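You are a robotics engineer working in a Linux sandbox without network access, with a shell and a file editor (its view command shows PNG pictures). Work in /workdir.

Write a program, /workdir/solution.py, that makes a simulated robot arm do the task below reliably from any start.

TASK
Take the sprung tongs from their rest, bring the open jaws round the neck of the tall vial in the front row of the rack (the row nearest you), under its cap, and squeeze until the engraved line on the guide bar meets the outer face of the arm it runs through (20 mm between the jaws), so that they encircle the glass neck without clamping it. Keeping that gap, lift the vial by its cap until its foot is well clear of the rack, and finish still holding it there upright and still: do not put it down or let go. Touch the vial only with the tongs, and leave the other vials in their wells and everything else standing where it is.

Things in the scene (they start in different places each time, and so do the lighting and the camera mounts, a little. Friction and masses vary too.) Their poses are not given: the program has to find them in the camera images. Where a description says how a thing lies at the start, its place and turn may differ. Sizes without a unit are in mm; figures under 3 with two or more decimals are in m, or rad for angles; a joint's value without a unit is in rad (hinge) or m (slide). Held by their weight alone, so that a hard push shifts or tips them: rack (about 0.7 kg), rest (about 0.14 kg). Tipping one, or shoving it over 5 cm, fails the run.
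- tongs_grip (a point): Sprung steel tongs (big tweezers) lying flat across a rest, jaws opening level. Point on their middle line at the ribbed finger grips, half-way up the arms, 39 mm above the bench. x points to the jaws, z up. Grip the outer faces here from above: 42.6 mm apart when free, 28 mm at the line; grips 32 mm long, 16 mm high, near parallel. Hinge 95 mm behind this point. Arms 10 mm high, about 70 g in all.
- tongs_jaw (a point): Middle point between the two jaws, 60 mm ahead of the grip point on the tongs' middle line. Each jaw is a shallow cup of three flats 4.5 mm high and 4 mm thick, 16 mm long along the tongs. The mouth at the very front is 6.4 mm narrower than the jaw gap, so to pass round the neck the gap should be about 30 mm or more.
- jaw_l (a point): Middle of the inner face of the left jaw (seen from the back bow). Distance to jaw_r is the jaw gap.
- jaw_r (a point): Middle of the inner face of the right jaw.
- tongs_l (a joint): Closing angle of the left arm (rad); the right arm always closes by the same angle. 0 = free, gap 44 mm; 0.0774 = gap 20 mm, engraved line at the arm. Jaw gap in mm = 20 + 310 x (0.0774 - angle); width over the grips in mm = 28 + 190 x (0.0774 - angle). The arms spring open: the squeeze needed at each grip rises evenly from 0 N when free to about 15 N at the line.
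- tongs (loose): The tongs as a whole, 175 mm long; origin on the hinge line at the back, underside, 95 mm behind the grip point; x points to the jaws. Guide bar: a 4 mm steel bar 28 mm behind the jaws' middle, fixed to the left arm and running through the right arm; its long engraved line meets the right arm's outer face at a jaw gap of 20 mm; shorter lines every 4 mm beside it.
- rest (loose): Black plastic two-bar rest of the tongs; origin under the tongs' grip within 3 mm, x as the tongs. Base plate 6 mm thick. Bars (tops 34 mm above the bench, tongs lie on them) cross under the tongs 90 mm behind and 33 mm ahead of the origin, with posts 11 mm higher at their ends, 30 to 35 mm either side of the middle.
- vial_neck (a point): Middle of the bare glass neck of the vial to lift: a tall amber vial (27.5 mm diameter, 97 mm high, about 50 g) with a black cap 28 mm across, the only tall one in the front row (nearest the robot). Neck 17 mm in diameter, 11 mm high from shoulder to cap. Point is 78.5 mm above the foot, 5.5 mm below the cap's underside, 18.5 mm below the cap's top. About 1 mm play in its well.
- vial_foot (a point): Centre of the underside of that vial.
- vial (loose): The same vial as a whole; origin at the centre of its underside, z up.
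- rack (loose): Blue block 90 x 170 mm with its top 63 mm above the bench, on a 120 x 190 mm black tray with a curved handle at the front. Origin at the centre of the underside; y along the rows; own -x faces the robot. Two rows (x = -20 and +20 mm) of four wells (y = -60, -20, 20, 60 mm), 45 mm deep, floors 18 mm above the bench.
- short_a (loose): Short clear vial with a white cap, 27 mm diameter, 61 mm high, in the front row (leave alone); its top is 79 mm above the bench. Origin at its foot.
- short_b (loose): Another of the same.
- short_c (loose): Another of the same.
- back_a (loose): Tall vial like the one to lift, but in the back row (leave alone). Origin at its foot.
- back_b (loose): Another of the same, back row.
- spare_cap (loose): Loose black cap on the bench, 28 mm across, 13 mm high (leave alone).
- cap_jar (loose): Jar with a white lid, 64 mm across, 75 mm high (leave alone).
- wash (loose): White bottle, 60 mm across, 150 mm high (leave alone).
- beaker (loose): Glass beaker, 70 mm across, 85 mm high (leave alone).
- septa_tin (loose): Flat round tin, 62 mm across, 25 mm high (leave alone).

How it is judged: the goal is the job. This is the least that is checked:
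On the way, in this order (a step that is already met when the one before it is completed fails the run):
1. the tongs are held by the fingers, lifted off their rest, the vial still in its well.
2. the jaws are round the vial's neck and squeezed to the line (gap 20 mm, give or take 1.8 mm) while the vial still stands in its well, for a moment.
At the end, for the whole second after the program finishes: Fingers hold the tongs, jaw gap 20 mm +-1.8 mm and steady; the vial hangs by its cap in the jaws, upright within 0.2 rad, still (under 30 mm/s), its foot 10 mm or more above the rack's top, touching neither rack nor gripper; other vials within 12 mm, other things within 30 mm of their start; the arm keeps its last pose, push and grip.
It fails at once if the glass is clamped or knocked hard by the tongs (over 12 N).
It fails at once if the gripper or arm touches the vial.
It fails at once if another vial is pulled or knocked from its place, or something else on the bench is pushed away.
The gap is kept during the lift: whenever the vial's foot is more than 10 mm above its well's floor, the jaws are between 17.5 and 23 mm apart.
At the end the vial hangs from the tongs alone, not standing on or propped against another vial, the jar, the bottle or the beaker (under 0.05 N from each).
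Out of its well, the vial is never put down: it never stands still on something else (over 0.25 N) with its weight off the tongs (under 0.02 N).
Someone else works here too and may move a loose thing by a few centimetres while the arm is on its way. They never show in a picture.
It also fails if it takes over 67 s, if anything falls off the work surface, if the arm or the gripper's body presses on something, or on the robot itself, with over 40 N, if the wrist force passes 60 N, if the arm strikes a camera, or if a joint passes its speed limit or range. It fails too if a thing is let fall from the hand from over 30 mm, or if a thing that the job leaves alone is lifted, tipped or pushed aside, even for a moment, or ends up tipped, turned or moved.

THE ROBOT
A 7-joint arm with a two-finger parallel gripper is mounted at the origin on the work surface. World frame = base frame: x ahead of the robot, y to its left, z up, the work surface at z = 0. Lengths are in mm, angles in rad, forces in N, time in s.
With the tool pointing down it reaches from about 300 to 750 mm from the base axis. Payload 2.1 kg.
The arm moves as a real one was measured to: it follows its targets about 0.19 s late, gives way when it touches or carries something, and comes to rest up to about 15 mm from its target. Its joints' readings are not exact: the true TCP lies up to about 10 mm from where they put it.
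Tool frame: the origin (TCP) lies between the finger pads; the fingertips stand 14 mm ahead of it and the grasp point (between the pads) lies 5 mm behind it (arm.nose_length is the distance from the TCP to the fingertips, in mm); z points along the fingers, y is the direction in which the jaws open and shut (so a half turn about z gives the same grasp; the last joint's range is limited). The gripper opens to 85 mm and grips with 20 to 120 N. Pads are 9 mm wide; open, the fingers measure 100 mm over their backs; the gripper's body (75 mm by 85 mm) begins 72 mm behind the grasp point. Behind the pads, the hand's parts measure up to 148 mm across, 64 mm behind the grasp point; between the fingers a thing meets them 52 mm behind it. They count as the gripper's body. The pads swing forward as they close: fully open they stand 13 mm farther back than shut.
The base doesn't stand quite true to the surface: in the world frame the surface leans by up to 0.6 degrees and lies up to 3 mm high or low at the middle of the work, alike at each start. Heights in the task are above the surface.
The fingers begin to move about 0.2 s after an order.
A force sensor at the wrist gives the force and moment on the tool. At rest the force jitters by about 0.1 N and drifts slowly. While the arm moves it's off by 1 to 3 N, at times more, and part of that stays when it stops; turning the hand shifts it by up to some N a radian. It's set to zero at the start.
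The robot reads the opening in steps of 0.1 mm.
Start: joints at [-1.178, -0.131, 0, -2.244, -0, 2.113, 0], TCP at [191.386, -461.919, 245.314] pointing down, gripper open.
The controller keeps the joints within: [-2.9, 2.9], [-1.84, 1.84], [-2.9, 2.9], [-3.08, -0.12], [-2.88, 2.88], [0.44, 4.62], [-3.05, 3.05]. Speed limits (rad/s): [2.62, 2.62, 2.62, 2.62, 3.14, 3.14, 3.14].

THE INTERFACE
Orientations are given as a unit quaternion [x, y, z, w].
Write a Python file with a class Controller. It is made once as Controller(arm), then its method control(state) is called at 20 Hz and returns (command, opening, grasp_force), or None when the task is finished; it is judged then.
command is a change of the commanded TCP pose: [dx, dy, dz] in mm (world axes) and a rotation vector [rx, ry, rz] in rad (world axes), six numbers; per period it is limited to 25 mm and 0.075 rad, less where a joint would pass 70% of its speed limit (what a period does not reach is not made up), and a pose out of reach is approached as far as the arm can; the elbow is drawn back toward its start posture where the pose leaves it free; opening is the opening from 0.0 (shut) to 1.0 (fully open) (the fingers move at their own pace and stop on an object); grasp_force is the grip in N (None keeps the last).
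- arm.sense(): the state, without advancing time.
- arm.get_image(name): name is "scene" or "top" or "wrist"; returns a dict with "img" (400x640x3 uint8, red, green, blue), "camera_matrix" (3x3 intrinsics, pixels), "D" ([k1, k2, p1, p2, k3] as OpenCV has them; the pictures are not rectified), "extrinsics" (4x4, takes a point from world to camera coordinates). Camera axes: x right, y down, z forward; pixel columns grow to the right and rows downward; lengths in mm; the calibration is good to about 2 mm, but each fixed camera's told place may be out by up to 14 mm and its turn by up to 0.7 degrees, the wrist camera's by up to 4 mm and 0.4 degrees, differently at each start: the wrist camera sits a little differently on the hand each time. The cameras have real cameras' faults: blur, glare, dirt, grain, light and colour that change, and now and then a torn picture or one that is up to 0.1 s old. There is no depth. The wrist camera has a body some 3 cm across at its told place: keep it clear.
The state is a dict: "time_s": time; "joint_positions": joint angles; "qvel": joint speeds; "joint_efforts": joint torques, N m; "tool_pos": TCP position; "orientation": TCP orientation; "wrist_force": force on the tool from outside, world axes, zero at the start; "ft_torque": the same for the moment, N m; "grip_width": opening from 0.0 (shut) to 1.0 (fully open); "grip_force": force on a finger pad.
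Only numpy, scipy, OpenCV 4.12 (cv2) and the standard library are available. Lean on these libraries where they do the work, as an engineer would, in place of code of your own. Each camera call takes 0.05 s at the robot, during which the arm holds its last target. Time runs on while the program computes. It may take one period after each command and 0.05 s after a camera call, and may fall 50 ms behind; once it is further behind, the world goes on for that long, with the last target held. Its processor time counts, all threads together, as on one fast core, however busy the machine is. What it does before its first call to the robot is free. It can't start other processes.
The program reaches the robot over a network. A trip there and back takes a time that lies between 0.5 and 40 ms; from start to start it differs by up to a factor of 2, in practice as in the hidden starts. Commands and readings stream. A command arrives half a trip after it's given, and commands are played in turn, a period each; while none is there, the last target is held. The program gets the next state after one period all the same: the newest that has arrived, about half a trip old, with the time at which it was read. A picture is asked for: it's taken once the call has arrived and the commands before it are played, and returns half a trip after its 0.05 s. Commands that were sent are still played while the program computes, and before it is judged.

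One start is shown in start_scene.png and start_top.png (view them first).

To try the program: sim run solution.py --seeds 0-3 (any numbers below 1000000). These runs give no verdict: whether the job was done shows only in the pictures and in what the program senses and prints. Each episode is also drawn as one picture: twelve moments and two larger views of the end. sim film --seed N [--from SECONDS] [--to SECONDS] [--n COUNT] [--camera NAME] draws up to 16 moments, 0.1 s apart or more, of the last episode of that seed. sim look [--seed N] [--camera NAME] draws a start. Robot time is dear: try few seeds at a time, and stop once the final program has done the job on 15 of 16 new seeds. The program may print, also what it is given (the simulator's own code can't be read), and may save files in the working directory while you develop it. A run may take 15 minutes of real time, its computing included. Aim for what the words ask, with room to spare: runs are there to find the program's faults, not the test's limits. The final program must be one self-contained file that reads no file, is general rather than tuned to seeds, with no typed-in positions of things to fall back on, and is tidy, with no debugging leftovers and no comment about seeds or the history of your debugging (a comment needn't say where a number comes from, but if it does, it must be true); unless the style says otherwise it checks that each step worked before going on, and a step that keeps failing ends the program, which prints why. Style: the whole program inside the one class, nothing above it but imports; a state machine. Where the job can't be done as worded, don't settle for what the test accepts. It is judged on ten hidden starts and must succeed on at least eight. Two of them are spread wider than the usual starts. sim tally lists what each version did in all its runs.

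View /workdir/start_scene.png

View /workdir/start_top.png

```bash
cd /workdir; ls -la; sim --help; nproc; python3 -c "import matplotlib; print(1)"
```

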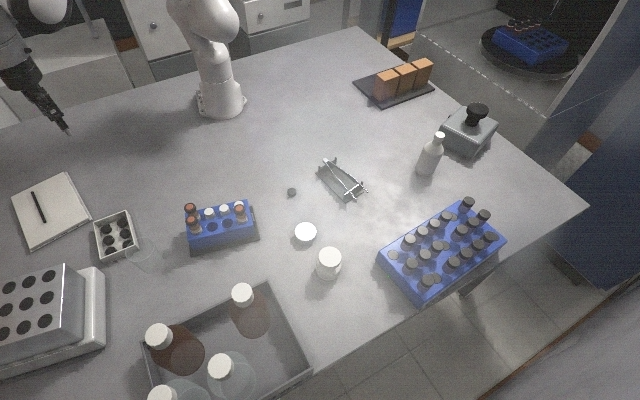

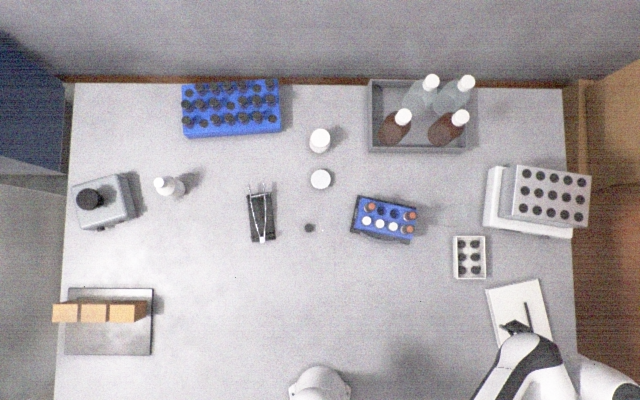

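```text
total 908
drwxr-xr-x  3 agent agent   4096 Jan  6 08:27 .
drwxr-xr-x 23 root  root    4096 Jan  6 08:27 ..
drwxr-xr-x  2 agent agent   4096 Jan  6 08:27 pics
-rw-r--r--  1 agent agent 448172 Jan  1  1970 start_scene.png
-rw-r--r--  1 agent agent 465026 Jan  1  1970 start_top.png
usage: sim [-h] {run,look,film,tally} ...

positional arguments:
  {run,look,film,tally}

options:
  -h, --help            show this help message and exit
4
Traceback (most recent call last):
  File "<string>", line 1, in <module>
    import matplotlib; print(1)
    ^^^^^^^^^^^^^^^^^
ModuleNotFoundError: No module named 'matplotlib'
```

```bash
cd /workdir; for c in run look film tally; do sim $c --help; done; ls pics; python3 -c "import scipy,numpy,sys;print(scipy.__version__,numpy.__version__,sys.version)"; for s in 1 2 3 4 5 6; do sim look --seed $s --camera top; done; sim look --seed 1 --camera wrist
```

```text
usage: sim run [-h] [--seeds SEEDS] [--film] program

positional arguments:
  program

options:
  -h, --help     show this help message and exit
  --seeds SEEDS
  --film
usage: sim look [-h] [--seed SEED] [--camera CAMERA]

options:
  -h, --help       show this help message and exit
  --seed SEED
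  --camera CAMERA
usage: sim film [-h] [--seed SEED] [--from START] [--to STOP] [--n N]
                [--camera CAMERA]

options:
  -h, --help       show this help message and exit
  --seed SEED
  --from START
  --to STOP
  --n N
  --camera CAMERA
usage: sim tally [-h] [program]

positional arguments:
  program

options:
  -h, --help  show this help message and exit
1.16.1 2.3.5 3.13.15 (main, Aug  5 2026, 12:25:43) [GCC 15.3.0]
picture: /workdir/pics/look_1.png
picture: /workdir/pics/look_2.png
picture: /workdir/pics/look_3.png
picture: /workdir/pics/look_4.png
picture: /workdir/pics/look_5.png
picture: /workdir/pics/look_6.png
picture: /workdir/pics/look_7.png
```

```bash
cd /workdir; python3 -c "
import cv2,numpy as np
I=[cv2.imread(f'pics/look_{i}.png') for i in range(1,8)]
print([i.shape for i in I])
I=[cv2.resize(i,(640,400)) for i in I]
I.append(I[0]*0)
cv2.imwrite('m.png',np.vstack([np.hstack(I[k:k+2]) for k in (0,2,4,6)]))"
```

View /workdir/m.png

```text
[(400, 640, 3), (400, 640, 3), (400, 640, 3), (400, 640, 3), (400, 640, 3), (400, 640, 3), (400, 640, 3)]
```

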